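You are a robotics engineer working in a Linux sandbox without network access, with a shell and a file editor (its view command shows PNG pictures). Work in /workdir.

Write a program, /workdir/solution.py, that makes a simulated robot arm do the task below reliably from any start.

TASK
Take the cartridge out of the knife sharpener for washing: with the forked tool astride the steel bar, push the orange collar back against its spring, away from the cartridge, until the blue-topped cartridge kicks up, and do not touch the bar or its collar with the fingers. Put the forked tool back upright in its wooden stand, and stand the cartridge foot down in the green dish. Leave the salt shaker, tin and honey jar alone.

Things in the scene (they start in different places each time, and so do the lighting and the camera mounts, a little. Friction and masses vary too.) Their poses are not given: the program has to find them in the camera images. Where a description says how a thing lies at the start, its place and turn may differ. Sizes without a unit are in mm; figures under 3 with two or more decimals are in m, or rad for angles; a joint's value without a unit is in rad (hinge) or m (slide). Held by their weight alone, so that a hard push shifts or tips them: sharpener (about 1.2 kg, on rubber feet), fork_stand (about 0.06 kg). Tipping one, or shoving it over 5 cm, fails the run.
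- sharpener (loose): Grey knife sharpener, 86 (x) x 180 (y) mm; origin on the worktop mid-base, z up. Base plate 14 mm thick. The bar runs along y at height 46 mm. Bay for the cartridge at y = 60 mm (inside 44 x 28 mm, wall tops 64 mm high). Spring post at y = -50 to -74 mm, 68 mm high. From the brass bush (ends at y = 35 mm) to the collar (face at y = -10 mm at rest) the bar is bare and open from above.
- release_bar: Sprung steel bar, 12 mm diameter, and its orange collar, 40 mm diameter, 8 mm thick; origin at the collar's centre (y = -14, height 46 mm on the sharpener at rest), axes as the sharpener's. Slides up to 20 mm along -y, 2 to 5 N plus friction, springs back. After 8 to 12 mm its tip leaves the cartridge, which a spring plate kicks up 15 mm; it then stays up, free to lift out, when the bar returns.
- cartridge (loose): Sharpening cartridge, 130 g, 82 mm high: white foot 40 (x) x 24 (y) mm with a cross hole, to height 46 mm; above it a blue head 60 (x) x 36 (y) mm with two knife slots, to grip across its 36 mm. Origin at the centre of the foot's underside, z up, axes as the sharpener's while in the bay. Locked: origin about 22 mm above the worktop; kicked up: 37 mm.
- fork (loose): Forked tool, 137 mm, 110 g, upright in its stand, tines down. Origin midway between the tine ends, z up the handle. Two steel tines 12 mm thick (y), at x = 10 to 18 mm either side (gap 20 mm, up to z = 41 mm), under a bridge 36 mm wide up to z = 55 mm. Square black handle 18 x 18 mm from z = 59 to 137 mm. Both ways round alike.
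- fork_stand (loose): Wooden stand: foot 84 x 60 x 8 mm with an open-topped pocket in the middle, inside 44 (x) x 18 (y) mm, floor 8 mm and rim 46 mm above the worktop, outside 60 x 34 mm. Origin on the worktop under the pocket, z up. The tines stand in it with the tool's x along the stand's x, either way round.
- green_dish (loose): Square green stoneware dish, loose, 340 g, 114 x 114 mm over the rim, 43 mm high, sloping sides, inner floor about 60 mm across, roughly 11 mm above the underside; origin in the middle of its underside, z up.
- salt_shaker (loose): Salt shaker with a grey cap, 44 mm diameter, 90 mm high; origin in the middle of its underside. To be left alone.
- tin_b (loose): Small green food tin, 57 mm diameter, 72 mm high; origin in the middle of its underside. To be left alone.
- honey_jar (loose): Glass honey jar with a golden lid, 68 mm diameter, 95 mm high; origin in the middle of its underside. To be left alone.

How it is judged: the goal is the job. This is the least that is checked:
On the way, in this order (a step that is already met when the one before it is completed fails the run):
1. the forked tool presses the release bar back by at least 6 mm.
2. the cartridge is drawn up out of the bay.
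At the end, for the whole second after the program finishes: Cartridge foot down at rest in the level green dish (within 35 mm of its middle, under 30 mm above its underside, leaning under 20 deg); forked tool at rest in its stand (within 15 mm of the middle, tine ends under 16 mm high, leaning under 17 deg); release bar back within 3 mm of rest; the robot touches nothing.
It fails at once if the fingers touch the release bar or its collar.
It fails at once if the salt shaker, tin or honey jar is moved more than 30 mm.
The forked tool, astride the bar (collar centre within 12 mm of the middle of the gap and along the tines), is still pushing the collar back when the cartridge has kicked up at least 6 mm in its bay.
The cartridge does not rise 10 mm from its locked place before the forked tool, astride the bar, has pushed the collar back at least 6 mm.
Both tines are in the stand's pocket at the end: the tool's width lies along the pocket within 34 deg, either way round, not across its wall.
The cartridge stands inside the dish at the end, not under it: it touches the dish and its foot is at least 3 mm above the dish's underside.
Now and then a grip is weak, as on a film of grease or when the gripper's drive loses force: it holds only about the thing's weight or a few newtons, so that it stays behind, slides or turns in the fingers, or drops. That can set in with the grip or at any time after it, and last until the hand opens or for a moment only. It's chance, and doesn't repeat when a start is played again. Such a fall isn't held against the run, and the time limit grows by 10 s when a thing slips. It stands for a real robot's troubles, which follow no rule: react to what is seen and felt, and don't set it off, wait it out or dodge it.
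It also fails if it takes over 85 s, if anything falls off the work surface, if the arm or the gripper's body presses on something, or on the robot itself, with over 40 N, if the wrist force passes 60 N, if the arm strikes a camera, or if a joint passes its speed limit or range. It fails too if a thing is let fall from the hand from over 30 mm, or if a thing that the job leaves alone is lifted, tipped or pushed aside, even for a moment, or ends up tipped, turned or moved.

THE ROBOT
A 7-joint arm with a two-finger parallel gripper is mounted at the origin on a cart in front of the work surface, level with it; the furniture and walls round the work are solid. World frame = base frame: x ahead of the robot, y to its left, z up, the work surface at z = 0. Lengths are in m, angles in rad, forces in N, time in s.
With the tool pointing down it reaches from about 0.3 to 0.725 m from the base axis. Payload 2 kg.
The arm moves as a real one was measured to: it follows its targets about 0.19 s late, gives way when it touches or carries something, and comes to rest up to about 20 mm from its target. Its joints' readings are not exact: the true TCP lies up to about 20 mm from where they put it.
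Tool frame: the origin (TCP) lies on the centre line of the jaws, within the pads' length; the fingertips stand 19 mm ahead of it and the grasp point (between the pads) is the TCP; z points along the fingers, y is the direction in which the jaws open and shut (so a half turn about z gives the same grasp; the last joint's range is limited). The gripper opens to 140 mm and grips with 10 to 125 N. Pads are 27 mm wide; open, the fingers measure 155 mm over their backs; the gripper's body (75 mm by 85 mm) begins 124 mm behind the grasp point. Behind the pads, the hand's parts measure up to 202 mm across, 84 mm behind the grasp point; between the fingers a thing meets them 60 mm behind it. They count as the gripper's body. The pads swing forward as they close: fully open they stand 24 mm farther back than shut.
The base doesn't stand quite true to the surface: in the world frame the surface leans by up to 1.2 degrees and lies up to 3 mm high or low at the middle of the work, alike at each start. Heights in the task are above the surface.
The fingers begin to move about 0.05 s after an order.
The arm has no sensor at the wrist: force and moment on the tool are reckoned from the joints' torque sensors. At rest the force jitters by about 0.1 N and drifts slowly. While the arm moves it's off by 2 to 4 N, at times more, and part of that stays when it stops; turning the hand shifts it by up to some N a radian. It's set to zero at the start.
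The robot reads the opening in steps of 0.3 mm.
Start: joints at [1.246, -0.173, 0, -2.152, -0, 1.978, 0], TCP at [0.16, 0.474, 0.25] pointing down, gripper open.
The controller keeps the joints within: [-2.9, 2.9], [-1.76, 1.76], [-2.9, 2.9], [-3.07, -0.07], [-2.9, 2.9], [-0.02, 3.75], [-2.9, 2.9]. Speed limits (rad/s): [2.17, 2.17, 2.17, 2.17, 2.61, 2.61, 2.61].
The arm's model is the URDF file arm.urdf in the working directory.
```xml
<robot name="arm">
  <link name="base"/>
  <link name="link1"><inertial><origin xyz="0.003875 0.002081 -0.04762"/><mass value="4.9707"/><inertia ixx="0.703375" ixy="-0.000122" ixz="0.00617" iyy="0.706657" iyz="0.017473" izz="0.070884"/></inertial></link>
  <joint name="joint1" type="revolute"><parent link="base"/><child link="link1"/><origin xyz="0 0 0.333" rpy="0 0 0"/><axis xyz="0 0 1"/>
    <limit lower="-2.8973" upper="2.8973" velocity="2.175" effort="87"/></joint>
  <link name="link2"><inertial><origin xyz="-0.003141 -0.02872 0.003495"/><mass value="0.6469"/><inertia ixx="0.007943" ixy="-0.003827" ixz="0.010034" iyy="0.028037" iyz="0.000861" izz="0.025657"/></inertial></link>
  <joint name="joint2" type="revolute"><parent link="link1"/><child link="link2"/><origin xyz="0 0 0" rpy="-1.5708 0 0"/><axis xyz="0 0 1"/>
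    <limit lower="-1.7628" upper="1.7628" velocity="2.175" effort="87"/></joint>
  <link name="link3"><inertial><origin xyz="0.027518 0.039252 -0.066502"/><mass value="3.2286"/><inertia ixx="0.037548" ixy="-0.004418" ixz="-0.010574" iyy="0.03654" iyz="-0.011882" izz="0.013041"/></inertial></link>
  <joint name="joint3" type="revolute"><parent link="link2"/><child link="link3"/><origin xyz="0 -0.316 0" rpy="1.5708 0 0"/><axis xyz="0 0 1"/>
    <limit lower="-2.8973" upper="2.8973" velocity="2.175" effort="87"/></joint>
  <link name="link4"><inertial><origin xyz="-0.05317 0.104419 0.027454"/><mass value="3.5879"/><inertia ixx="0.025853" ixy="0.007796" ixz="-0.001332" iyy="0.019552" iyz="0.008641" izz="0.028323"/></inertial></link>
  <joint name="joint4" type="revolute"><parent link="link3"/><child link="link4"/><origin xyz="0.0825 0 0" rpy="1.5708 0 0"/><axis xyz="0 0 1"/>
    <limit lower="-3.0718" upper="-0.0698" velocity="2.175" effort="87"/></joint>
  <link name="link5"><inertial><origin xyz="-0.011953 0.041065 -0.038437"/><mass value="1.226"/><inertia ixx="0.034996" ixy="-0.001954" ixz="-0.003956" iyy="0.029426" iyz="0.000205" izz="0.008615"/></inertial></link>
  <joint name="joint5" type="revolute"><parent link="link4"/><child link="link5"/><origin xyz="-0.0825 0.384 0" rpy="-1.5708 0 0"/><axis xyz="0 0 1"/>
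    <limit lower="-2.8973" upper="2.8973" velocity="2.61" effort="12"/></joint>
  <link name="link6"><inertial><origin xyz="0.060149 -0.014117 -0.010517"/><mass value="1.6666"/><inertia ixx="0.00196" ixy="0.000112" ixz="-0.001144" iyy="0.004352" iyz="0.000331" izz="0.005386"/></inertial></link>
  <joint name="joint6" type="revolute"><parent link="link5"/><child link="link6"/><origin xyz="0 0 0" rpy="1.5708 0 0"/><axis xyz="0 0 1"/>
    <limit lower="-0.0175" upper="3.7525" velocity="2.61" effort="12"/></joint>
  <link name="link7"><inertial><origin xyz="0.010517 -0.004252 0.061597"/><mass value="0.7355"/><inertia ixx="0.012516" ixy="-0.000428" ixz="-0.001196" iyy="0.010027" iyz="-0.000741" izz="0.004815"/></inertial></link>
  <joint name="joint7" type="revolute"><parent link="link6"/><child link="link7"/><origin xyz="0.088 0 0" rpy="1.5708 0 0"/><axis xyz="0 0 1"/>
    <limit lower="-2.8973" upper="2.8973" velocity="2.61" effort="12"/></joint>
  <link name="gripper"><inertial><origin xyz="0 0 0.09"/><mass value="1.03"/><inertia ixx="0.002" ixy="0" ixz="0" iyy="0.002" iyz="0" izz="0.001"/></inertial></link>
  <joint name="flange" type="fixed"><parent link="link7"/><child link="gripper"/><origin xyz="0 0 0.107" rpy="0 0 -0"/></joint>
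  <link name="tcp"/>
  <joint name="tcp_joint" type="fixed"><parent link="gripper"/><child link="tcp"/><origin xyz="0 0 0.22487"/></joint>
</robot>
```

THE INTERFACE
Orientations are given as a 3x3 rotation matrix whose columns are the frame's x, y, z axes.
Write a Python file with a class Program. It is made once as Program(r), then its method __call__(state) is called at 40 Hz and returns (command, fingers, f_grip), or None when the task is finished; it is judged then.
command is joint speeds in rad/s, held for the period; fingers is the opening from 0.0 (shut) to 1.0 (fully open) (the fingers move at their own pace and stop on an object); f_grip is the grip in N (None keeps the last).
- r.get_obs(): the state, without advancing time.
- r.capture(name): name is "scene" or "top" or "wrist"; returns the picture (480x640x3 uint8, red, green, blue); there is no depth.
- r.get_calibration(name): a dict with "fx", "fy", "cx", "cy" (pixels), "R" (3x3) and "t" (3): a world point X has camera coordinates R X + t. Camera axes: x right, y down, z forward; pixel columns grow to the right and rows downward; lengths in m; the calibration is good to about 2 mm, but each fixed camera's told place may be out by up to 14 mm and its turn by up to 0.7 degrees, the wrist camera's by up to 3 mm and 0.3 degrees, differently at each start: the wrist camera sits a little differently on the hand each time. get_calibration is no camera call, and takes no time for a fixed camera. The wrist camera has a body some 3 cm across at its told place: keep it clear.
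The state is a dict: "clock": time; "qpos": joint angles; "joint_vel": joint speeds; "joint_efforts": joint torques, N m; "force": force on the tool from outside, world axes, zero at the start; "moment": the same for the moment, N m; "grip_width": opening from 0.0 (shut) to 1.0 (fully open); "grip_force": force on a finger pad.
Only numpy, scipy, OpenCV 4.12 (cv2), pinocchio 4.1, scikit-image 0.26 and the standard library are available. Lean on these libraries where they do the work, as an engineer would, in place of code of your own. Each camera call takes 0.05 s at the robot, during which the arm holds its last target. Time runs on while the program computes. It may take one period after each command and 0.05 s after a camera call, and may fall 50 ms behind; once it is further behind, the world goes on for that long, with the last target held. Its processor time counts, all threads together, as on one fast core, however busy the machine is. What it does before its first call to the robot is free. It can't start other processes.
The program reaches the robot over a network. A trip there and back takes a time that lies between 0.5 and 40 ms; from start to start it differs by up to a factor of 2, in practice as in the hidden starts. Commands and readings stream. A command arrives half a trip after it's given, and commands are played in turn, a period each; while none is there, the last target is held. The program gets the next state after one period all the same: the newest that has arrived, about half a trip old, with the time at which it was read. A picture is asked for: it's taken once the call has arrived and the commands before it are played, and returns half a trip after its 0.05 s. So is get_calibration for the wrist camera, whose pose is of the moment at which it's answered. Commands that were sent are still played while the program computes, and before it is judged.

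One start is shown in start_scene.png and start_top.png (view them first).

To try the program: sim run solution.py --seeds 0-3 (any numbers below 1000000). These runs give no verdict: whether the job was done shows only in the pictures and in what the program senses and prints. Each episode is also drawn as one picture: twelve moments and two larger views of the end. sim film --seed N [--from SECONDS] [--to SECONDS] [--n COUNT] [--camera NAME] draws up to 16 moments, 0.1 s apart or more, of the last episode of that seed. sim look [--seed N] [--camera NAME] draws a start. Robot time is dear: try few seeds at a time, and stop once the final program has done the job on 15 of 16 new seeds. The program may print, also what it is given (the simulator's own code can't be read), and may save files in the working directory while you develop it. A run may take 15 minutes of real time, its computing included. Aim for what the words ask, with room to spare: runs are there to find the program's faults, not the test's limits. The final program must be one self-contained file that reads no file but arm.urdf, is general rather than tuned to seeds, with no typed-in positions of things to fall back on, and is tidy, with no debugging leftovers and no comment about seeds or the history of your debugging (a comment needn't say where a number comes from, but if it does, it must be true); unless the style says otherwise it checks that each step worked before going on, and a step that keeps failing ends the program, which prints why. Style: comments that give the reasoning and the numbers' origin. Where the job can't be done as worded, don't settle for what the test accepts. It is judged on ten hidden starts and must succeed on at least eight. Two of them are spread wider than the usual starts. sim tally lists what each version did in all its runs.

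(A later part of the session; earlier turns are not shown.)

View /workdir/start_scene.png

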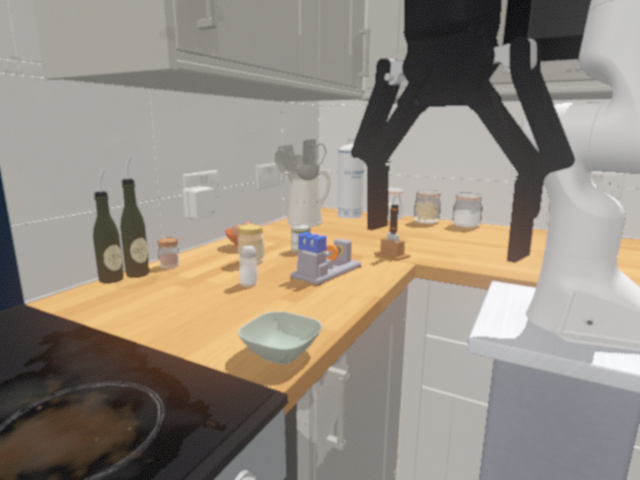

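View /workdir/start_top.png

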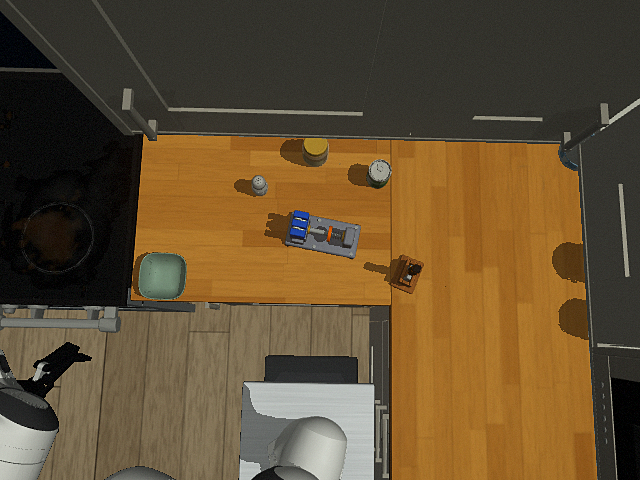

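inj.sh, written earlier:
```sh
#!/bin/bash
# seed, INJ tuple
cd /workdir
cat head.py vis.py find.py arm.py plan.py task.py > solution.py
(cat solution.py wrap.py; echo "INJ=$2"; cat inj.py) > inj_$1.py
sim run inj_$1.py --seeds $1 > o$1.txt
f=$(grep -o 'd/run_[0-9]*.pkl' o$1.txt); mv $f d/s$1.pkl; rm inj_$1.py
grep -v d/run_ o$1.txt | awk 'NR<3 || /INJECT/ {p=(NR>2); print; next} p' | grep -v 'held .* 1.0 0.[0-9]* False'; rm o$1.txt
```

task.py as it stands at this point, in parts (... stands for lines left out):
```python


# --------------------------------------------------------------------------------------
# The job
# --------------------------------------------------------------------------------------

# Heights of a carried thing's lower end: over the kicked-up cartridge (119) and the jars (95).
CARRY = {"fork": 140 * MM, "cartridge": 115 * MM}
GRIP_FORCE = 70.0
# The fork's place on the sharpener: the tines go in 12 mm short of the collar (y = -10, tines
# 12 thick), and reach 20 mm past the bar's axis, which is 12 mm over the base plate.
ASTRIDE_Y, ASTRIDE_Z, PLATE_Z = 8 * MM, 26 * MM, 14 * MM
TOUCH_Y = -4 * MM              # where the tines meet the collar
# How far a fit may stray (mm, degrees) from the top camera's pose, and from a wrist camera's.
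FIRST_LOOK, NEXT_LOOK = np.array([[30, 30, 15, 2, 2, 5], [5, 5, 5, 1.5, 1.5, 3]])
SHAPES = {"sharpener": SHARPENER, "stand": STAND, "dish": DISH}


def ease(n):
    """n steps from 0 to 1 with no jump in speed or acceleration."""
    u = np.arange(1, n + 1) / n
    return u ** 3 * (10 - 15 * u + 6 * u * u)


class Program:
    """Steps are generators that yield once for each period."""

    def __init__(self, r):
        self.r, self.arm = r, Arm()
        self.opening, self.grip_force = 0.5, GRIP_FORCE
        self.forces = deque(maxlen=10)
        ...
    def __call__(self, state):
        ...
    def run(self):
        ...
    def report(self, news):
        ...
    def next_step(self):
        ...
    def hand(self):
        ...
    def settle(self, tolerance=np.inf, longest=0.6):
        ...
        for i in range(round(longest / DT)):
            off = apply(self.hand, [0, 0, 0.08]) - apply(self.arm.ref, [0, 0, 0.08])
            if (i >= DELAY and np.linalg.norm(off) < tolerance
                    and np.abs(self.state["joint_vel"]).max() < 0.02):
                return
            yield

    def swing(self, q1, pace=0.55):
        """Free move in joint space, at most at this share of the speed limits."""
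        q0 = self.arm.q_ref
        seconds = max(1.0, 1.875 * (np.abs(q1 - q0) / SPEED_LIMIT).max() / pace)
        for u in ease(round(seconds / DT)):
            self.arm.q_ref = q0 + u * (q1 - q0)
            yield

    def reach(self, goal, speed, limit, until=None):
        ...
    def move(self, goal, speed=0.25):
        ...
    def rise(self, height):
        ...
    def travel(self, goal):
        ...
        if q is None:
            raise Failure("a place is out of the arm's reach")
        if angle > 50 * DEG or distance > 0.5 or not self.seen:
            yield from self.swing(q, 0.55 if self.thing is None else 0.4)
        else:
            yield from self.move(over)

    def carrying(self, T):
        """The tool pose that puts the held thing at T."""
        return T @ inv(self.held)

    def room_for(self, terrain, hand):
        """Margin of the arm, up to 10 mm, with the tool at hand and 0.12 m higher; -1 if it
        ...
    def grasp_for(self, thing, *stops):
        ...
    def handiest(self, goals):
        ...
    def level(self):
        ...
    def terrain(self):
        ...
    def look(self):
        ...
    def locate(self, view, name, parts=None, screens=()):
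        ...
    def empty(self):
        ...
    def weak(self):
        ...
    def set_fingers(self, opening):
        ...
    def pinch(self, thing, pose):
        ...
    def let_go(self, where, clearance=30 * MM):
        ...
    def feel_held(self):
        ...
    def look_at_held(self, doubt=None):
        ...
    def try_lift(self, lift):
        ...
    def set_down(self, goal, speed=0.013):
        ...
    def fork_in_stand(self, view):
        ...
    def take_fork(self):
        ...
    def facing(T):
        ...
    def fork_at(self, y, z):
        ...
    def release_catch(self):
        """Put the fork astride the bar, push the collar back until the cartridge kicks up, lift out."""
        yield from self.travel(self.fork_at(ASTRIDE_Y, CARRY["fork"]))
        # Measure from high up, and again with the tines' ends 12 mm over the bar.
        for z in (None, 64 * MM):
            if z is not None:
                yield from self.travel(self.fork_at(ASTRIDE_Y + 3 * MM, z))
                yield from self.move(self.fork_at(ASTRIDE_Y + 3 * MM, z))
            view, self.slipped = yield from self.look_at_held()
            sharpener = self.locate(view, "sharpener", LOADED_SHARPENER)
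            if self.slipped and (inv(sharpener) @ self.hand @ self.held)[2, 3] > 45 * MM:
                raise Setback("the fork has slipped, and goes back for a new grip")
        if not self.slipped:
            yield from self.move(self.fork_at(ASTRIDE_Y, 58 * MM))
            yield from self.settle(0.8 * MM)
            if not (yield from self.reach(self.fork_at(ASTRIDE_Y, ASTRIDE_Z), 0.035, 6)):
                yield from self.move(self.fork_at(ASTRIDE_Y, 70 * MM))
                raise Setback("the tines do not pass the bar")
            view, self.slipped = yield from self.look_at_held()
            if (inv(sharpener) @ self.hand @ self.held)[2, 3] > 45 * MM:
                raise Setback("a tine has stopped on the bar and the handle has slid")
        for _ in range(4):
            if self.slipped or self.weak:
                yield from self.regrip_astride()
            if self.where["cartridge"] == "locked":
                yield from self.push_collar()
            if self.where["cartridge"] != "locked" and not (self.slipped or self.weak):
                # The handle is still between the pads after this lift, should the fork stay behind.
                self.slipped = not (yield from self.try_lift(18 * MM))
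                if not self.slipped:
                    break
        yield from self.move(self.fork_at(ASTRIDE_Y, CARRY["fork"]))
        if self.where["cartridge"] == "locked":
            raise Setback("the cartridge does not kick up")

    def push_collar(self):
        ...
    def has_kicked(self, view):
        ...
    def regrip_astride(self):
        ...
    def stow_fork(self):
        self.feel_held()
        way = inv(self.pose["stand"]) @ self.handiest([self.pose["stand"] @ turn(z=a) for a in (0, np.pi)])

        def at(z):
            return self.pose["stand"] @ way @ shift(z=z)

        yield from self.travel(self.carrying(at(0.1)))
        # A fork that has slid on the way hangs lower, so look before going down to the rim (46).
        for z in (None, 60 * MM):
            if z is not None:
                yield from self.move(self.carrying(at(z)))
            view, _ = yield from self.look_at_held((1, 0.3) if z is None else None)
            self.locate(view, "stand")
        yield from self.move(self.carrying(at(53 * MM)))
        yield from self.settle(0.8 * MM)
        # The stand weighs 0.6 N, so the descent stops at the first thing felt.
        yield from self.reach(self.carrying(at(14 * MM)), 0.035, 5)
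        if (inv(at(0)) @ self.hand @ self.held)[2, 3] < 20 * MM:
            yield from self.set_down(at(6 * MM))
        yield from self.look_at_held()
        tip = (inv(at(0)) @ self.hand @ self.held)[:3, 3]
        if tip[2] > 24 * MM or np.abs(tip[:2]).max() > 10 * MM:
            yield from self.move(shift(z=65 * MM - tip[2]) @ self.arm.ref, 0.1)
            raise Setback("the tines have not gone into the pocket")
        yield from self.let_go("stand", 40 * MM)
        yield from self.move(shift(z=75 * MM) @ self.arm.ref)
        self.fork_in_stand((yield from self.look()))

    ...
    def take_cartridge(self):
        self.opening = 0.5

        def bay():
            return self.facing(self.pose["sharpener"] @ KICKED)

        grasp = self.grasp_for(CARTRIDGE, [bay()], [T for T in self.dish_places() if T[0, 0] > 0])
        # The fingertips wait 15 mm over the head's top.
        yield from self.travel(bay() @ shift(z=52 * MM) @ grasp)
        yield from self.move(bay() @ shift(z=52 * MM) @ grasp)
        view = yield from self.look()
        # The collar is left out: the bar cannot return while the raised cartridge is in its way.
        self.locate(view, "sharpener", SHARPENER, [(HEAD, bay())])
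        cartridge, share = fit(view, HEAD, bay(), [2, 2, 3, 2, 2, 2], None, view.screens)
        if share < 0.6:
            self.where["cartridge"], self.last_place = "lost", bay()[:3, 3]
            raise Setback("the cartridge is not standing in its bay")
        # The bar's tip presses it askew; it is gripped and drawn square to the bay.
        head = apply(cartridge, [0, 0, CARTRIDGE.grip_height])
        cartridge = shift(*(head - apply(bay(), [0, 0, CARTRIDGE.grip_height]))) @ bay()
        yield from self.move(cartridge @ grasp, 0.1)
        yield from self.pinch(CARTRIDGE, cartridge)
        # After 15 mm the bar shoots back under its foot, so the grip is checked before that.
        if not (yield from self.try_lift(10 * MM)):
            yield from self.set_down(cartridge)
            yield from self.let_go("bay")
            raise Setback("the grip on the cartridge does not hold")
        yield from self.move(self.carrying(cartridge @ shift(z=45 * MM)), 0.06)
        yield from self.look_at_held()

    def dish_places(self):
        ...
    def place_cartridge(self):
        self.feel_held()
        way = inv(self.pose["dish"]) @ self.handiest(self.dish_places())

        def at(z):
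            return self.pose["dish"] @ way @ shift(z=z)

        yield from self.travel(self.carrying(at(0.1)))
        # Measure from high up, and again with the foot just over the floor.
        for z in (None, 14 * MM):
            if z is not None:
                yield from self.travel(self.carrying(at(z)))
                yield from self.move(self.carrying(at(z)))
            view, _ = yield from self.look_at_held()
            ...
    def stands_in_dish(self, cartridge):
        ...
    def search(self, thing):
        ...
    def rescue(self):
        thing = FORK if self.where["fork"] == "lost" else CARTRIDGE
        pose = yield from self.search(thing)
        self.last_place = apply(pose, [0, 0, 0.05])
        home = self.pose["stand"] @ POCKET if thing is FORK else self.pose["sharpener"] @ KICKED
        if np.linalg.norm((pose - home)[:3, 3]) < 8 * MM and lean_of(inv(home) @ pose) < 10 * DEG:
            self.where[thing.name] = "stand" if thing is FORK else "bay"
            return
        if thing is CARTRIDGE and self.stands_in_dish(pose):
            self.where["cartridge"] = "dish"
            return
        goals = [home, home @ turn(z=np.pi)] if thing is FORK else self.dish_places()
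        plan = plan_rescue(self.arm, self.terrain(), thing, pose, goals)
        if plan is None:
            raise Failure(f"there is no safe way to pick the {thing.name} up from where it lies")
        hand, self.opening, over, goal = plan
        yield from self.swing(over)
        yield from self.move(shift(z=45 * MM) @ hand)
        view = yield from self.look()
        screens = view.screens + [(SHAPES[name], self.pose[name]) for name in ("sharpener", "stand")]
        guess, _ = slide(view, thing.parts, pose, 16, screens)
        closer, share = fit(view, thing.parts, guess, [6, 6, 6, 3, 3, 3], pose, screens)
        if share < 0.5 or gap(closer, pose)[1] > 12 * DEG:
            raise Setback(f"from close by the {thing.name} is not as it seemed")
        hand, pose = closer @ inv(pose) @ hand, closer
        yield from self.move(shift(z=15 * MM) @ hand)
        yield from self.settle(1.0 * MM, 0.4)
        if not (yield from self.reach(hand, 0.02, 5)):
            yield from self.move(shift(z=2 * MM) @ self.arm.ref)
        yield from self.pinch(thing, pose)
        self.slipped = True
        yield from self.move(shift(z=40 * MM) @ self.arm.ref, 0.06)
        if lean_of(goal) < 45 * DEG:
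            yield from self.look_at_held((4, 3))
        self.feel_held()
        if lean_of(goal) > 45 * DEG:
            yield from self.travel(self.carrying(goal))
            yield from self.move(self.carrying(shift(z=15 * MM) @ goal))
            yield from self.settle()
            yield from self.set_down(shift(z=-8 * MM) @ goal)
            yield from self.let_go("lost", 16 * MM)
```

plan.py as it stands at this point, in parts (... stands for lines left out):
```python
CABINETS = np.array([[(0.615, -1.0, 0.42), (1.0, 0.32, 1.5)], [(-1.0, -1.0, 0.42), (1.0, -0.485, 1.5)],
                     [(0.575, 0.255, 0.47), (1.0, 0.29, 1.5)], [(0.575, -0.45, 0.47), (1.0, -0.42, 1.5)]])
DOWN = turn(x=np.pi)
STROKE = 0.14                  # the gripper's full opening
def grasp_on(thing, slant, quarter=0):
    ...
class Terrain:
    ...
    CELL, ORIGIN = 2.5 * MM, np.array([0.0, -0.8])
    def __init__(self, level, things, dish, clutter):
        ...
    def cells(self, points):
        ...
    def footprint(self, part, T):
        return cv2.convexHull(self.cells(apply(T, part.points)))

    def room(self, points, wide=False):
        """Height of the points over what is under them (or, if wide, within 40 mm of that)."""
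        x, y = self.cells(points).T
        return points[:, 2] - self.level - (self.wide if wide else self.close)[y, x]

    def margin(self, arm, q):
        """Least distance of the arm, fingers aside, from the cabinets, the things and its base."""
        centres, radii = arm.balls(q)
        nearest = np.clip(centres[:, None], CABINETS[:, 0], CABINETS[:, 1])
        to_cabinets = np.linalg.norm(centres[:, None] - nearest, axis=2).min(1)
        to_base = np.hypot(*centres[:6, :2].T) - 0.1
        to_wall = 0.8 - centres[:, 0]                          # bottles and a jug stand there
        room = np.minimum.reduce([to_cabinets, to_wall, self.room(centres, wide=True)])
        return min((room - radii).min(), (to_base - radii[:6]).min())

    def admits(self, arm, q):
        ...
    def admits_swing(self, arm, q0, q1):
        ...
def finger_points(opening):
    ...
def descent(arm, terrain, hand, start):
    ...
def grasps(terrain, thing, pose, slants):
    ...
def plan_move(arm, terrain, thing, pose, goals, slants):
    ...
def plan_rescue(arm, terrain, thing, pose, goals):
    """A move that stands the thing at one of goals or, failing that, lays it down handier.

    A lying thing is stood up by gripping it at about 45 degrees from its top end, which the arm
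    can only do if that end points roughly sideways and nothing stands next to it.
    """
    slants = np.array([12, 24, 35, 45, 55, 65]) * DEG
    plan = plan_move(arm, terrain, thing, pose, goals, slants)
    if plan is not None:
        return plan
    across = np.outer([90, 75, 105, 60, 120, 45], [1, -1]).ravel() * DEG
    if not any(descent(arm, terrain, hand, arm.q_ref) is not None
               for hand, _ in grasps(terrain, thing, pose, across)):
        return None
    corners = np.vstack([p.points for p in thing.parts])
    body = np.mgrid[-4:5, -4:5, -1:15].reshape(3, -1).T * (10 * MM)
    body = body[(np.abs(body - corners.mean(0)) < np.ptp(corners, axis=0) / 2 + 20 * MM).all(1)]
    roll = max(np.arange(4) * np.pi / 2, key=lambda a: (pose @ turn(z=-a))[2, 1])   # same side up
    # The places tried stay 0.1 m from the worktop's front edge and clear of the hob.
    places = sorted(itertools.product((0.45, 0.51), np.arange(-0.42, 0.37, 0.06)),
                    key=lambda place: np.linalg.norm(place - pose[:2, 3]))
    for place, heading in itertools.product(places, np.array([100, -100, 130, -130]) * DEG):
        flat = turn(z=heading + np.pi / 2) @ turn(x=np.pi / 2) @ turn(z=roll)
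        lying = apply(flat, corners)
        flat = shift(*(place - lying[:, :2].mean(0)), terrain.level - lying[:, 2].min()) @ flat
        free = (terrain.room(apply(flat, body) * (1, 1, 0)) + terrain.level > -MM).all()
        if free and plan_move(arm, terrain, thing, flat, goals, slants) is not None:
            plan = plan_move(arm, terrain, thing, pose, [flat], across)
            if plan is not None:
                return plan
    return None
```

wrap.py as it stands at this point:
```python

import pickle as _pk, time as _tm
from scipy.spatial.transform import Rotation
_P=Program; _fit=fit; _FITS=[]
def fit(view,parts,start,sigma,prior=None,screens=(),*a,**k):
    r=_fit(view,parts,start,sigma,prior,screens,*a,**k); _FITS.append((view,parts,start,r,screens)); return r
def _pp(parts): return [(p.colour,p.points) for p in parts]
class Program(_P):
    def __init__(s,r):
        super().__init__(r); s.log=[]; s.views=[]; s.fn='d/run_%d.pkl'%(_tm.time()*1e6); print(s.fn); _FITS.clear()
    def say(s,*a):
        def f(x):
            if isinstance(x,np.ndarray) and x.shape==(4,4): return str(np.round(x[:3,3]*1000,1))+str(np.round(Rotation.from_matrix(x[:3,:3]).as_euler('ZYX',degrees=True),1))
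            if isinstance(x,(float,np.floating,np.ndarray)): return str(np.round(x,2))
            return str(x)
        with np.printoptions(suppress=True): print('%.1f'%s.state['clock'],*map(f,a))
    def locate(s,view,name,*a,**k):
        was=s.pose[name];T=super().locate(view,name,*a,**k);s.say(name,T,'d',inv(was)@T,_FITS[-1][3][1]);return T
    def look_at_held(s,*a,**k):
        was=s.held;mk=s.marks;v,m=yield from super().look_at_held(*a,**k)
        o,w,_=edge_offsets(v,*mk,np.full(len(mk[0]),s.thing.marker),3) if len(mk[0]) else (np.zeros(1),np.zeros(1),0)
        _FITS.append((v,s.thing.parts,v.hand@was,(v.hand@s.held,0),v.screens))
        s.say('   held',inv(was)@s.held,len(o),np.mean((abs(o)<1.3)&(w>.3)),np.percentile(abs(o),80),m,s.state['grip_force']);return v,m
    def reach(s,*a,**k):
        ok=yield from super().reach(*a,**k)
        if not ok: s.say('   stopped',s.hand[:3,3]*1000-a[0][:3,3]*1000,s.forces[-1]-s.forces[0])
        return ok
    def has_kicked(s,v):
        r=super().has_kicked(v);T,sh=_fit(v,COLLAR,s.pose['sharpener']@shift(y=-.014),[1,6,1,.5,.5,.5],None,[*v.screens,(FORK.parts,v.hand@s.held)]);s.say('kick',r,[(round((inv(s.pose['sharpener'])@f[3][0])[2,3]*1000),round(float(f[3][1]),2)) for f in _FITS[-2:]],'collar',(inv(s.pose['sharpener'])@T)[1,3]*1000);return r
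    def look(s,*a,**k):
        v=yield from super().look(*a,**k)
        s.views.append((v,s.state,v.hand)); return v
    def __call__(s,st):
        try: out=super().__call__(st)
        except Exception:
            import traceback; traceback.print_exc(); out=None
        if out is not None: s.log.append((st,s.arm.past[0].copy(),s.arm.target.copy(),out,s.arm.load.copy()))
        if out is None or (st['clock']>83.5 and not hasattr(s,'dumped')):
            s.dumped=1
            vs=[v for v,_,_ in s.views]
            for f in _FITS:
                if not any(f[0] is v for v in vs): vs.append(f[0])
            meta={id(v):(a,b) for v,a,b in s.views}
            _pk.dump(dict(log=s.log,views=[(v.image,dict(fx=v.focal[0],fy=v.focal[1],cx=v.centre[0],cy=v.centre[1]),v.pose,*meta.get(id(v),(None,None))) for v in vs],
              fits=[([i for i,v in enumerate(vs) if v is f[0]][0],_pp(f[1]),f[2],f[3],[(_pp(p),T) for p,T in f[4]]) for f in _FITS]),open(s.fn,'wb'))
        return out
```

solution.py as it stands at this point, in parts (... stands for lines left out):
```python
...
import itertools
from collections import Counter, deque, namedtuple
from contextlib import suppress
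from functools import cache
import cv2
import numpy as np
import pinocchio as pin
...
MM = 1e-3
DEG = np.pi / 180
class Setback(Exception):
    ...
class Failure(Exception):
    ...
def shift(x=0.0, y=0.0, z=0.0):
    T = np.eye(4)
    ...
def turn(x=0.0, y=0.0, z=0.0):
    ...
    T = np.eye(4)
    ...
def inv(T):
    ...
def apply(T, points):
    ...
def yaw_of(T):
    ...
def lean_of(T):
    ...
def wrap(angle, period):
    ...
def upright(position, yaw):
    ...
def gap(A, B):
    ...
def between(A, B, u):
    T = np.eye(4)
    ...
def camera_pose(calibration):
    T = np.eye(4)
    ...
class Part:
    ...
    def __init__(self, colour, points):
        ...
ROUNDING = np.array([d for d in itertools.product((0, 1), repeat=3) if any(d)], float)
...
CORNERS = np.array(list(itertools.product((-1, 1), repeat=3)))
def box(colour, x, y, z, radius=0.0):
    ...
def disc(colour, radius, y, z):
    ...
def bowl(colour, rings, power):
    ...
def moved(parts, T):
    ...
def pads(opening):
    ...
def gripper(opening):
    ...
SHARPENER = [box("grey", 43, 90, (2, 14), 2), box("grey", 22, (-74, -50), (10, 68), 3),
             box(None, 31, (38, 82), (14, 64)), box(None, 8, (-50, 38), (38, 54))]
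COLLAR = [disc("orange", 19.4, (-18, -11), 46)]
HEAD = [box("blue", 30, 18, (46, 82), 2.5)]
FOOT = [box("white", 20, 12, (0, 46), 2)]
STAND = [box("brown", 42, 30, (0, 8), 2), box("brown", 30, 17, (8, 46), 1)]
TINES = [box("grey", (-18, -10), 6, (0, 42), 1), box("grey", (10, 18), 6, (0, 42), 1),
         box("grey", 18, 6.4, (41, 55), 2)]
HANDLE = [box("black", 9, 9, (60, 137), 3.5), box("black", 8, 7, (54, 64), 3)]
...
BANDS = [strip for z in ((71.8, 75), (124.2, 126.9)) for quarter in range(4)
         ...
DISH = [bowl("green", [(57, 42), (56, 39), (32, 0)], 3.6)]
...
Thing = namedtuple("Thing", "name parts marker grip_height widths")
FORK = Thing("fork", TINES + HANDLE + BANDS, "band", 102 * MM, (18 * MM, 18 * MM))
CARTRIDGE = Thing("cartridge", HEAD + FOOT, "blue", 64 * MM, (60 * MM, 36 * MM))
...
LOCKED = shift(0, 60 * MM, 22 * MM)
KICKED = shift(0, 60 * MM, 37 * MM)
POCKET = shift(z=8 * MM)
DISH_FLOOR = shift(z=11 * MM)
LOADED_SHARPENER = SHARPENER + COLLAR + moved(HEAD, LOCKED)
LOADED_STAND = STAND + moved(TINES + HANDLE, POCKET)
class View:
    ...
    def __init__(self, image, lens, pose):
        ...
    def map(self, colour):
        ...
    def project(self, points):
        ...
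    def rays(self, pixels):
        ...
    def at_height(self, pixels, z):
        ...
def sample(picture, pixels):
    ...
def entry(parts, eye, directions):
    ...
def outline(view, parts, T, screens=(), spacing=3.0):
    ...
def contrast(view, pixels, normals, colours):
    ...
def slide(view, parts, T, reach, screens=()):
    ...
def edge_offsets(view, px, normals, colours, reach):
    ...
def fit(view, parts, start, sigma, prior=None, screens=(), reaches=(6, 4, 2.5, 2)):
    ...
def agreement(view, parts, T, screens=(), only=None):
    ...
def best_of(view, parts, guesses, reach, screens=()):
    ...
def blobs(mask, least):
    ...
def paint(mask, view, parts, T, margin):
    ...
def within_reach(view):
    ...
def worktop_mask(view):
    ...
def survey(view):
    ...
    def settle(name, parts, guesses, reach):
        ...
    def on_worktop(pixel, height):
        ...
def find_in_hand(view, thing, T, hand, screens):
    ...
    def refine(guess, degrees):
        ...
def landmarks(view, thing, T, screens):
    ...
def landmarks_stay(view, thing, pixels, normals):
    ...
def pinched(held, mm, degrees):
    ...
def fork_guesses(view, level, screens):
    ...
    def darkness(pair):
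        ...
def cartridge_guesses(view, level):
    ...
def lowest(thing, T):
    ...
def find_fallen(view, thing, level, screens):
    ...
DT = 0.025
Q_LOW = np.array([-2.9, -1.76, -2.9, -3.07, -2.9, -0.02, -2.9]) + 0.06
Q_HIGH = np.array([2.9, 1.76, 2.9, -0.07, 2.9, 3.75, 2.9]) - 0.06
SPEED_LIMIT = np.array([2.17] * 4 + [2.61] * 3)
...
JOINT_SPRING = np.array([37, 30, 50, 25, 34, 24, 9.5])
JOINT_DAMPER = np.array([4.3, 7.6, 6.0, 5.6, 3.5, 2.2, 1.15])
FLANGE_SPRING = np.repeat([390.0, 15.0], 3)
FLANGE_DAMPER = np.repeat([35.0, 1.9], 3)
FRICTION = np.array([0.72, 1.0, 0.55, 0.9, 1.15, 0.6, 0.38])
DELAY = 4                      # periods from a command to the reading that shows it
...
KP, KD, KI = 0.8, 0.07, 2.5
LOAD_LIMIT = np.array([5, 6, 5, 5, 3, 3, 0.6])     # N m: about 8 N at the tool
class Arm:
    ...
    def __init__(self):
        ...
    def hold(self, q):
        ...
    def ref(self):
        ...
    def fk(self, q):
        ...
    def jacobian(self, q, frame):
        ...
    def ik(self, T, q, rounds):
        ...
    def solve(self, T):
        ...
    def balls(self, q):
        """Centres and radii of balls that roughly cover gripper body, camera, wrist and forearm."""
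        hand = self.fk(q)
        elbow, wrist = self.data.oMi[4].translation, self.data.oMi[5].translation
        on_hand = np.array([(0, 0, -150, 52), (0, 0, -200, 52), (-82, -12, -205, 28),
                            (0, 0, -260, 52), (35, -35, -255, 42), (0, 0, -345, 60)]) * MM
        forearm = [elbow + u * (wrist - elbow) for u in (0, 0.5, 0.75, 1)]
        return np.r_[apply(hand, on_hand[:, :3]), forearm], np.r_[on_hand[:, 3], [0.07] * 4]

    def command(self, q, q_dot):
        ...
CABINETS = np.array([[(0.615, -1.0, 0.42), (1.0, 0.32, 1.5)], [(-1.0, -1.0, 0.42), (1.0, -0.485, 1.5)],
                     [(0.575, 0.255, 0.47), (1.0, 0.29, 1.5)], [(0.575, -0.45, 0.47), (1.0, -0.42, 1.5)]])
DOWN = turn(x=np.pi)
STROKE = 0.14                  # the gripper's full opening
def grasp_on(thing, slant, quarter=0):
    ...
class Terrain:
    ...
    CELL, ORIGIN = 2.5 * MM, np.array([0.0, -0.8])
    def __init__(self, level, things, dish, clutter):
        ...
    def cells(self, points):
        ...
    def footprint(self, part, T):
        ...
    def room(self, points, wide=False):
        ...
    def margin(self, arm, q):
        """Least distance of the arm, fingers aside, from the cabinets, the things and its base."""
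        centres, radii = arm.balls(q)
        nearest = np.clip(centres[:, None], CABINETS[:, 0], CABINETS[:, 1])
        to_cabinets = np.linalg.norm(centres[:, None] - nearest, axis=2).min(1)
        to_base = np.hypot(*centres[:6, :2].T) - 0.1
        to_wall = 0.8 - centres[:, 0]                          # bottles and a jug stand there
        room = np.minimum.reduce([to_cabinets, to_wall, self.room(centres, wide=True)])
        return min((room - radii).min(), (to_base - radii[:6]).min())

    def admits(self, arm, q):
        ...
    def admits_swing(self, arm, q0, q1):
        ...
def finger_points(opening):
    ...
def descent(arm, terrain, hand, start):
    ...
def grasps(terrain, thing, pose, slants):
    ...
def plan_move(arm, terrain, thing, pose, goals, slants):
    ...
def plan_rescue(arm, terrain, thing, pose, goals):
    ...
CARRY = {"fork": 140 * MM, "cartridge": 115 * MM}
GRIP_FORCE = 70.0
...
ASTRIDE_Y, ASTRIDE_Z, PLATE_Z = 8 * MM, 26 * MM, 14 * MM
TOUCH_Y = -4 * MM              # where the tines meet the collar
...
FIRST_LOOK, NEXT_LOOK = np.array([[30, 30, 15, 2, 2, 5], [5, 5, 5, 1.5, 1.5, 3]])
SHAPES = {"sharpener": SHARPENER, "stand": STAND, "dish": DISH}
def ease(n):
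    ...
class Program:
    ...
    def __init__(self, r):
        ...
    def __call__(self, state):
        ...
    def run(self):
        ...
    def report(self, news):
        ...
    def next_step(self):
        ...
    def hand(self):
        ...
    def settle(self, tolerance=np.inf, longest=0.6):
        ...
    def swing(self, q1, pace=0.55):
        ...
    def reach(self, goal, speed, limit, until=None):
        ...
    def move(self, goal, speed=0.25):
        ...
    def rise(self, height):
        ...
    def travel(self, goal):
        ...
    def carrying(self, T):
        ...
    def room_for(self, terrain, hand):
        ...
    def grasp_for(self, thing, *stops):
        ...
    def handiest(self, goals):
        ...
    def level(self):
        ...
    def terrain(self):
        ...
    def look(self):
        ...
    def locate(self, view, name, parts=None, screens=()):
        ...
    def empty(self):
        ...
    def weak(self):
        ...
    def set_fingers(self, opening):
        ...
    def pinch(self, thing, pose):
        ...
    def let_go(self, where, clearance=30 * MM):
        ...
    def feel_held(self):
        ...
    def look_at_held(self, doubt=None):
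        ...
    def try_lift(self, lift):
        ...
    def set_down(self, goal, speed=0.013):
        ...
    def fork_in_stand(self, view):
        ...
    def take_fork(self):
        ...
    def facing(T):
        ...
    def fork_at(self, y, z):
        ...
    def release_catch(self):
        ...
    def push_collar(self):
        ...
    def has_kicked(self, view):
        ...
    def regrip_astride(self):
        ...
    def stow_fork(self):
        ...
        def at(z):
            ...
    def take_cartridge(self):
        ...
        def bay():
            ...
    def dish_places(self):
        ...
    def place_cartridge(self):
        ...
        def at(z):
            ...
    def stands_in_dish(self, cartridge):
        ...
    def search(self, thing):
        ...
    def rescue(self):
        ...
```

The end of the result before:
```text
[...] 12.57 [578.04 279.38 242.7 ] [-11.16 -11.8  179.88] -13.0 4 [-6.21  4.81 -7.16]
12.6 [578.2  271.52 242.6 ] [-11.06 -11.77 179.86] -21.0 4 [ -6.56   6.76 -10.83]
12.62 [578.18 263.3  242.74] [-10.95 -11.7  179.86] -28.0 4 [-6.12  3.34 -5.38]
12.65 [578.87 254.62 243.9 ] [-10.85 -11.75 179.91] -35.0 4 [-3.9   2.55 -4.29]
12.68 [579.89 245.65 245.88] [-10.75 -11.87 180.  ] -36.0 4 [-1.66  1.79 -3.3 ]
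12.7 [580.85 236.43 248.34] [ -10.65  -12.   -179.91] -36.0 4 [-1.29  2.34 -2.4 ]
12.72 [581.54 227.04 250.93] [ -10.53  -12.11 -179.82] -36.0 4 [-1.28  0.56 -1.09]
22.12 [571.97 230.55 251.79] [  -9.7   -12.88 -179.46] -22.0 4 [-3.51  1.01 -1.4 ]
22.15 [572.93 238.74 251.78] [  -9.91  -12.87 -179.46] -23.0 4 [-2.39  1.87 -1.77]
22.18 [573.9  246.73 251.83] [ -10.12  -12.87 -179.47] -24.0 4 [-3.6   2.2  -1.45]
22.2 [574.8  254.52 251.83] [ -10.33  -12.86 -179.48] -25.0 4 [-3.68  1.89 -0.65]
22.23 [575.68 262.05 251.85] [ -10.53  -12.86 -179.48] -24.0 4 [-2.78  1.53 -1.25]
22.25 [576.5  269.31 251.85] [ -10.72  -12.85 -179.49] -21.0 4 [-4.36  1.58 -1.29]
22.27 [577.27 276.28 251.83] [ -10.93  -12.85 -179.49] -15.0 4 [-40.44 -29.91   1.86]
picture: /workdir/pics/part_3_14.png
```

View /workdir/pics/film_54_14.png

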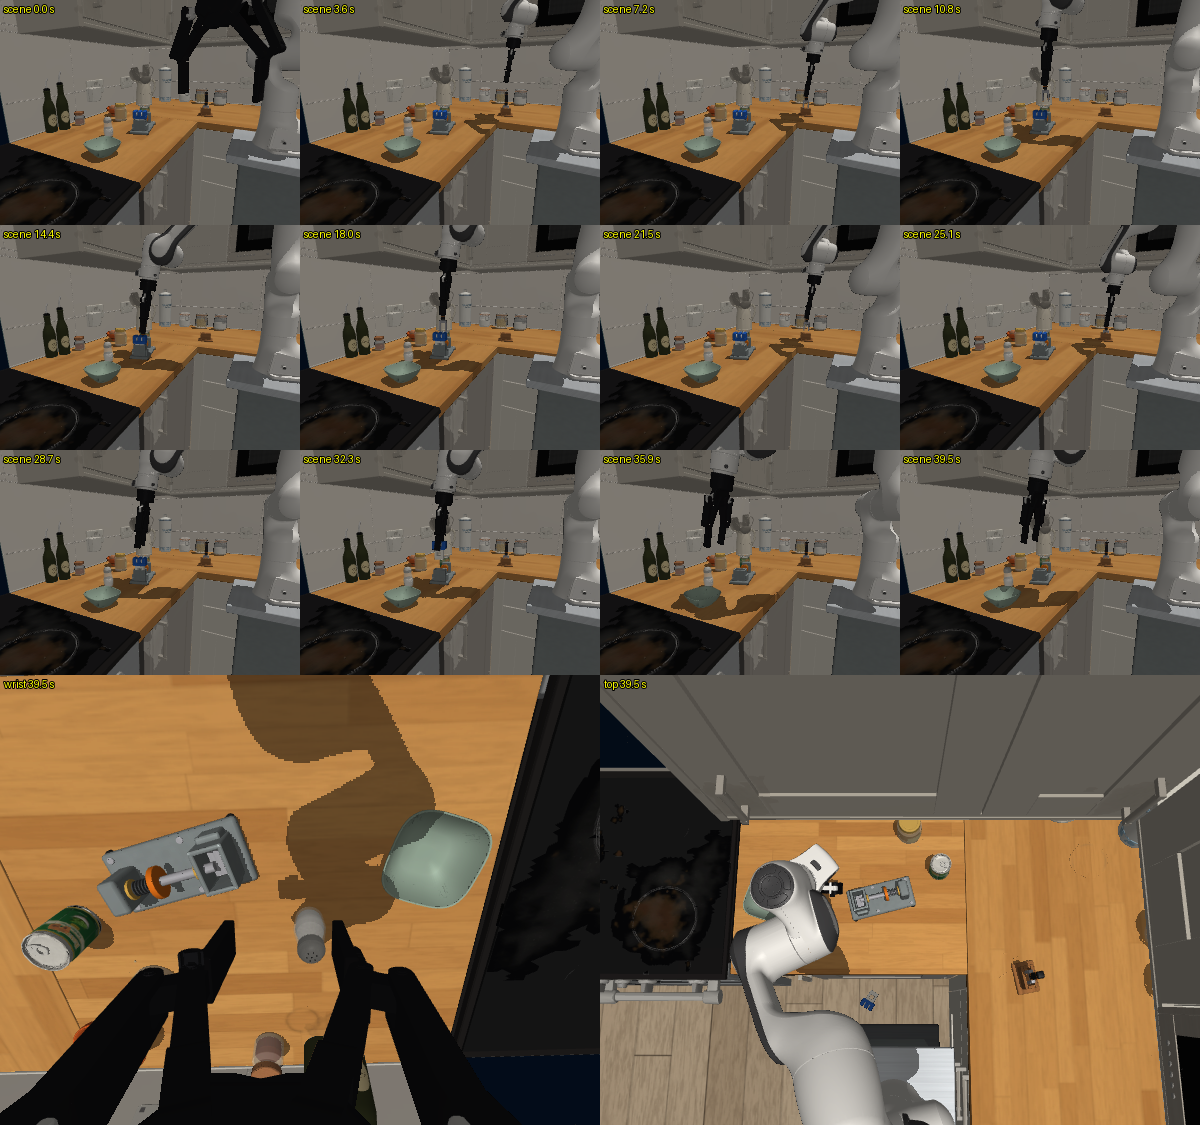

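```bash
cd /workdir; python3 - <<'E'
s=open('arm.py').read()
s=s.replace("""(0, 0, -260, 52), (35, -35, -255, 42), (0, 0, -345, 60)]) * MM""","""(0, 0, -260, 52), (35, 35, -252, 36), (58, 58, -250, 30),
                            (0, 0, -345, 60)]) * MM""").replace("wrist and forearm.","wrist with its tab, and forearm.")
open('arm.py','w').write(s)
s=open('plan.py').read()
s=s.replace("centres[:6, :2]","centres[:-4, :2]").replace("radii[:6]","radii[:-4]")
open('plan.py','w').write(s)
E
cat head.py vis.py find.py arm.py plan.py task.py > solution.py
python3 - <<'E'
exec(open('v.py').read().split("if __name")[0])
A=Arm();L=load(16)['log']
def mg(q):
    c,r=A.balls(q);d=np.linalg.norm(c[:,None]-np.clip(c[:,None],CABINETS[:,0],CABINETS[:,1]),axis=2)-r[:,None];return round(d.min()*1000),np.array(np.unravel_index(d.argmin(),d.shape))
for l in L:
    t=l[0]['clock']
    if 12.25<t<12.75 or 22.1<t<22.3: print(round(t,2),mg(l[0]['qpos']),l[0]['force'])
for s in range(1,16): print(s,min((mg(l[0]['qpos']) for l in load(s)['log'][::3]),key=lambda x:x[0]))
E
```

```text
12.28 (-29, array([5, 2])) [-3.38  3.96 -1.31]
12.3 (-29, array([5, 2])) [-3.77  4.02 -1.71]
12.32 (-29, array([5, 2])) [-3.85  3.71 -2.29]
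12.35 (-29, array([5, 2])) [-4.57  3.89 -1.79]
12.38 (-29, array([5, 2])) [ -4.16  15.76 -11.27]
12.4 (-28, array([5, 2])) [-3.64  8.9  -6.12]
12.43 (-28, array([5, 2])) [-2.73  6.36 -5.33]
12.45 (-25, array([5, 2])) [-3.42  6.84 -6.26]
12.47 (-21, array([5, 2])) [ -3.55   9.24 -10.13]
12.5 (-16, array([5, 2])) [-6.55  5.99 -4.76]
12.53 (-15, array([4, 2])) [ -3.96   7.91 -10.3 ]
12.55 (-15, array([4, 2])) [ -4.39   8.6  -11.11]
12.57 (-15, array([4, 2])) [-6.21  4.81 -7.16]
12.6 (-11, array([4, 2])) [ -6.56   6.76 -10.83]
12.62 (-6, array([4, 2])) [-6.12  3.34 -5.38]
12.65 (-5, array([1, 2])) [-3.9   2.55 -4.29]
12.68 (-6, array([1, 2])) [-1.66  1.79 -3.3 ]
12.7 (-7, array([1, 2])) [-1.29  2.34 -2.4 ]
12.72 (-5, array([1, 2])) [-1.28  0.56 -1.09]
22.12 (4, array([1, 2])) [-3.51  1.01 -1.4 ]
22.15 (1, array([1, 2])) [-2.39  1.87 -1.77]
22.18 (-1, array([1, 2])) [-3.6   2.2  -1.45]
22.2 (-2, array([1, 2])) [-3.68  1.89 -0.65]
22.23 (-3, array([1, 2])) [-2.78  1.53 -1.25]
22.25 (-4, array([1, 2])) [-4.36  1.58 -1.29]
22.27 (-8, array([4, 2])) [-40.44 -29.91   1.86]
1 (0, array([5, 0]))
2 (30, array([5, 1]))
3 (5, array([5, 0]))
4 (44, array([5, 2]))
5 (63, array([5, 2]))
6 (5, array([5, 0]))
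7 (4, array([5, 2]))
8 (19, array([5, 0]))
9 (30, array([5, 0]))
10 (3, array([5, 2]))
11 (1, array([5, 2]))
12 (8, array([5, 2]))
13 (10, array([5, 0]))
14 (-6, array([5, 0]))
15 (8, array([5, 0]))
```

```bash
cd /workdir; python3 - <<'E'
s=open('task.py').read()
a=s.index('    def swing(');b=s.index('    def carrying(')
s=s[:a]+'''    def follow(self, path, limit, until=None):
        """Play joint references; stops and returns False once the force has changed by limit N."""
        before = np.mean(list(self.forces)[-4:], axis=0)
        most = 0.75 * SPEED_LIMIT * DT
        for q in path:
            self.arm.q_ref = self.arm.q_ref + np.clip(q - self.arm.q_ref, -most, most)
            yield
            felt = np.linalg.norm(np.mean(list(self.forces)[-2:], axis=0) - before)
            if felt > limit or (until is not None and until()):
                self.arm.hold(self.q)
                return False
        return True

    def reach(self, goal, speed, limit, until=None):
        """Straight move at this mean speed, which ends early on contact (see follow)."""
        start = self.arm.ref
        distance, angle = gap(start, goal)
        end = self.arm.ik(goal, self.arm.q_ref, 20)
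        # The square root holds the acceleration to 0.65 m/s^2, which the arm follows closely.
        seconds = max(0.35, distance / speed, 3 * np.sqrt(distance), angle / 0.6,
                      np.abs(end - self.arm.q_ref).max() / 0.6)
        # A move that feels its way goes on feeling until the arm has caught up.
        shares = np.r_[ease(round(seconds / DT)), np.ones(DELAY if limit < BUMP else 0)]
        path = (self.arm.ik(between(start, goal, u), self.arm.q_ref, 3) for u in shares)
        return (yield from self.follow(path, limit, until))

    def move(self, goal, speed=0.25):
        """Straight move that should touch nothing."""
        start = self.arm.ref
        if not (yield from self.reach(goal, speed, BUMP)):
            yield from self.back_off(start)

    def back_off(self, towards):
        share = min(1.0, 20 * MM / (gap(self.hand, towards)[0] + 1e-6))
        yield from self.reach(between(self.hand, towards, share), 0.05, 3 * BUMP)
        raise Setback("the arm met something on its way")

    def swing(self, q1, bend=0.0):
        """Free move in joint space; bend is its departure from the straight way at half time."""
        start, q0 = self.arm.ref, self.arm.q_ref
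        distance, _ = gap(start, self.arm.fk(q1))
        # 1.875 is the peak over the mean speed of ease; a held thing is carried more gently.
        pace, speed = (0.55, 0.4) if self.thing is None else (0.45, 0.25)
        seconds = max(0.5, distance / speed, 3 * np.sqrt(min(distance, 0.25)),
                      1.875 * (np.abs(q1 - q0) / SPEED_LIMIT).max() / pace)
        if not (yield from self.follow(arc(q0, q1, bend, ease(round(seconds / DT))), BUMP)):
            yield from self.back_off(start)

    def rise(self, height):
        """Go straight up until the tool point is at least this high over the worktop."""
        more = self.level + height - self.arm.ref[2, 3]
        if more > 5 * MM:
            yield from self.move(shift(z=more) @ self.arm.ref)

    def travel(self, goal):
        """Go up, then across to over goal (or to goal, if that is high enough)."""
        start, terrain = self.arm.ref, self.terrain()
        distance, angle = gap(shift(z=(goal - start)[2, 3]) @ start, goal)
        if distance < 15 * MM and angle < 10 * DEG:
            return
        straight = distance < 0.65 and angle < 50 * DEG and bool(self.seen)
        height = 0.19                          # the fingertips clear the fork in its stand
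        if self.thing is not None:
            # A fall is the less harmful the lower it is, so things go only 22 mm over what is near
            # the way. Off the straight way, that may be anything up to the raised cartridge.
            corners = np.vstack([p.low + (CORNERS > 0) * (p.high - p.low) for p in self.thing.parts[:2]])
            way = np.vstack(np.linspace(*(apply(T @ self.held, corners) for T in (start, goal)), 25))
            hanging = max(T[2, 3] - lowest(self.thing, T @ self.held) for T in (start, goal))
            height = (terrain.heights(way, wide=True).max() if straight else 0.12) + 22 * MM + hanging
        over = shift(z=max(0.0, self.level + height - goal[2, 3])) @ goal
        yield from self.rise(height)
        q0, q1 = self.arm.q_ref, self.arm.solve(over)
        if q1 is None:
            raise Failure("a place is out of the arm's reach")
        # The way is bent towards the robot as far as it takes to get round the cabinets' handles.
        halfway = (q0 + q1) / 2
        middle = between(self.arm.ref, over, 0.5) if straight else self.arm.fk(halfway)
        enough = min(8 * MM, terrain.margin(self.arm, q0), terrain.margin(self.arm, q1)) - 2 * MM
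        ways = []
        for back in np.array([0, 20, 40, 60, 90]) * MM:
            bend = self.arm.ik(shift(x=-back) @ middle, halfway, 20) - halfway
            ways.append((min(terrain.margin(self.arm, q) for q in arc(q0, q1, bend, ease(20))), bend))
            if ways[-1][0] > enough:
                break
        yield from self.swing(q1, max(ways, key=lambda way: way[0])[1])

'''+s[b:]
s=s.replace('''# Heights of a carried thing's lower end: over the kicked-up cartridge (119) and the jars (95).
CARRY = {"fork": 140 * MM, "cartridge": 115 * MM}
GRIP_FORCE = 70.0
''','''GRIP_FORCE = 70.0
BUMP = 15.0                    # N; well over the force reading's errors in a free move
''')
s=s.replace('''class Program:''','''def arc(q0, q1, bend, shares):
    u = shares[:, None]
    return q0 + u * (q1 - q0) + 4 * u * (1 - u) * bend


class Program:''')
s=s.replace('self.fork_at(ASTRIDE_Y, CARRY["fork"]))\n        # Measure','self.fork_at(ASTRIDE_Y, 0.13))\n        # Measure').replace('''        yield from self.move(self.fork_at(ASTRIDE_Y, CARRY["fork"]))
''','')
s=s.replace("cartridge @ shift(z=45 * MM)), 0.06)","cartridge @ shift(z=50 * MM)), 0.06)").replace("self.carrying(at(0.1)))\n        # Measure from high up, and again with the foot","self.carrying(at(75 * MM)))\n        # Measure from high up, and again with the foot")
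s=s.replace('''        plan = plan_rescue(self.arm, self.terrain(), thing, pose, goals)
''','''        terrain = self.terrain()
        if abs(lowest(thing, pose) - self.level) < 8 * MM:
            terrain.level = lowest(thing, pose)        # the best measure of the worktop just there
        plan = plan_rescue(self.arm, terrain, thing, pose, goals)
''')
open('task.py','w').write(s)
s=open('plan.py').read()
a=s.index('    def room(');b=s.index('    def margin')
s=s[:a]+'''    def heights(self, points, wide=False):
        """Height of what is under each point or, if wide, within 37 mm of it."""
        x, y = self.cells(points).T
        return (self.wide if wide else self.close)[y, x]

    def room(self, points, wide=False):
        return points[:, 2] - self.level - self.heights(points, wide)

'''+s[b:]
s=s.replace("free = (terrain.room(apply(flat, body) * (1, 1, 0)) + terrain.level > -MM).all()","free = not terrain.heights(apply(flat, body)).any()")
open('plan.py','w').write(s)
s=open('wrap.py').read()
s=s.replace("    def reach(","""    def grasp_for(s,*a):
        t=_tm.process_time();g=super().grasp_for(*a);s.say('slant',lean_of(g@DOWN)/DEG,_tm.process_time()-t);return g
    def swing(s,q1,bend=0.):
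        te=s.terrain();s.say('swing margin',min(te.margin(s.arm,q) for q in arc(s.arm.q_ref,q1,bend,ease(20)))*1000,'z',s.arm.ref[2,3],s.arm.fk(q1)[2,3]);yield from super().swing(q1,bend)
    def reach(""")
open('wrap.py','w').write(s)
E
sed -i 's/| awk .* | grep -v .held/| awk '"'"'NR<3 || \/INJECT|Stopped|s: \/ {p=(NR>2); print; next} p'"'"' | grep -v '"'"'held/' inj.sh; tail -1 inj.sh
./inj.sh 13 "('fork','d[\"stand\"]>110',8,12)"; ./inj.sh 16 "('cartridge','L[\"sharpener\"][2]>70',8,12)"
```

```text
grep -v d/run_ o$1.txt | awk 'NR<3 || /INJECT|Stopped|s: / {p=(NR>2); print; next} p' | grep -v 'held .* 1.0 0.[0-9]* False'; rm o$1.txt
seed 13: ran (61.78 s, 1.04 s of it while the program computed)
  peaks (forces smoothed over 0.04 s; joint_speed as a share of its limit): {'wrist_N': 7.41, 'joint_speed': 0.56}
    7.0 INJECT [488.6 199.7 129.4][-8.9 -1.2  0.4]
    7.8 s: release_catch: the fork has left the fingers.
    7.8 swing margin 9.93 z 0.23 0.22
    9.1 sharpener [572.6 -60.9   9.5][-7.1 -0.9  2. ] d [ 2.1 -5.2  8.6][ 2.7 -0.9  2. ] 0.9
    PLAN [542.  63.  23.][-0.55 -0.83 -0.08][ 0.07  0.05 -1.  ] ('hand', '[485. -22.  25.][ 0.44  0.62 -0.65][-0.34 -0.55 -0.76]', 'goal', '[456. 305.  10.][-0.04 -0.01  1.  ][ 0.99 -0.14  0.03]') 0.02
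    9.1 swing margin 59.67 z 0.22 0.23
    13.7    stopped [ 0.09 -0.04  1.44] [-4.87 -1.66  8.13]
    16.8 swing margin 148.74 z 0.25 0.25
    20.3 s: the fork has slipped by 8 mm.
    20.3    held [ 8.3  0.3 -0.6][-0.1 -0.  -0.1] 53 0.0 3.5 True 70.85
    20.3 stand [449.6 307.    1.3][-7.6 -1.2  0.2] d [-6.5  1.2 -0.9][ 0.3  0.8 -0.4] 0.99
    21.4 stand [448.2 308.4  -0.4][-7.8 -0.2  0.1] d [-1.6  1.2 -1.7][-0.2  1.  -0.1] 0.97
    26.4 stand [448.6 308.4   0.2][-7.6 -0.2  0.3] d [ 0.4 -0.   0.6][ 0.2 -0.   0.1] 0.99
    26.4 slant 11.0 0.03
    26.7 swing margin 98.46 z 0.19 0.19
    28.6 stand [456.  305.    3.2][-7.9 -1.1  0.6] d [ 7.8 -2.3  3. ][-0.2 -0.9  0.3] 1.0
    32.1 swing margin 15.21 z 0.24 0.24
    33.8    held [-0.  0.  0.][ 0.  0. -0.] 57 0.98 0.29 False 68.1
    33.8 sharpener [567.7 -68.7   4.3][-7.6 -2.1  0.5] d [-4.  -8.5 -4.9][-0.5 -1.2 -1.4] 0.97
    34.8 sharpener [567.  -65.7   4.8][-7.5 -2.   0.5] d [-1.1  2.9  0.5][ 0.1  0.1 -0.1] 0.94
    38.5    held [ 0. -0.  0.][-0.  0. -0.] 57 0.98 0.3 False 68.21
    38.5 kick True [(34, 0.92), (34, 0.92)] collar -15.67
    40.7 swing margin 25.69 z 0.25 0.25
    42.4 stand [458.  303.5   1.9][-7.7 -1.7  0.7] d [ 2.2 -1.3 -1.3][ 0.1 -0.5  0.2] 1.0
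    43.4 stand [455.4 304.8   2.8][-7.9 -1.8  0.6] d [-2.7  1.   1. ][-0.1 -0.1 -0.1] 0.99
    46.0    stopped [ 0.15 -0.14  3.09] [-1.42  0.33  8.82]
    48.1 stand [456.1 304.5   2.5][-7.9 -1.7  0.6] d [ 0.7 -0.3 -0.3][-0.   0.1 -0.1] 1.0
    48.1 slant 11.0 0.03
    48.1 swing margin 23.22 z 0.19 0.19
    50.5 sharpener [568.8 -63.1   6.9][-7.  -1.1  2.1] d [1.6 2.8 2. ][0.5 0.9 1.7] 0.91
    53.9 swing margin 15.4 z 0.21 0.21
    55.6 dish [ 457.1 -394.8    5.2][24.3 -1.9  0.9] d [-15.4 -10.5   4.2][ 2.5 -1.9  0.9] 0.98
    55.6 swing margin 25.64 z 0.21 0.13
    57.2 dish [ 456.5 -391.8    3.2][25.2 -1.9  0.5] d [ 0.7  3.  -2.1][ 0.9  0.  -0.3] 0.93
    58.6    stopped [ 0.12 -0.76  6.39] [-1.27  2.62  2.67]
    Done: the fork is in its stand and the cartridge stands in the dish.
seed 13 drawn, picture: /workdir/pics/film_57_13.png
1 run
seed 16: ran (37.08 s, 0.15 s of it while the program computed)
  peaks (forces smoothed over 0.04 s; joint_speed as a share of its limit): {'wrist_N': 4.46, 'joint_speed': 0.49}
    27.7 INJECT [561.1  82.6  82. ][-3.8 -1.6  2. ]
    28.1 s: the cartridge has slipped by 38 mm.
    28.1    held [ -6.7   0.2 -37.9][-0.1 -0.  -0.1] 27 0.0 2.75 True 69.37
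    29.0 swing margin 14.13 z 0.23 0.23
    30.9 dish [ 506.6 -366.1    6.8][-42.2  -0.2   2.4] d [  4.7 -21.9  -4.3][ 1.9 -0.2  2.4] 0.99
    30.9 swing margin 14.32 z 0.23 0.18
    32.5 dish [ 505.  -363.     3.8][-41.9  -0.4   2.3] d [-3.3  1.1 -3.1][ 0.2 -0.2 -0.1] 0.96
    33.9    stopped [ 0.14 -0.68  7.54] [-1.57  1.01  4.17]
    Done: the fork is in its stand and the cartridge stands in the dish.
seed 16 drawn, picture: /workdir/pics/film_58_16.png
1 run
```

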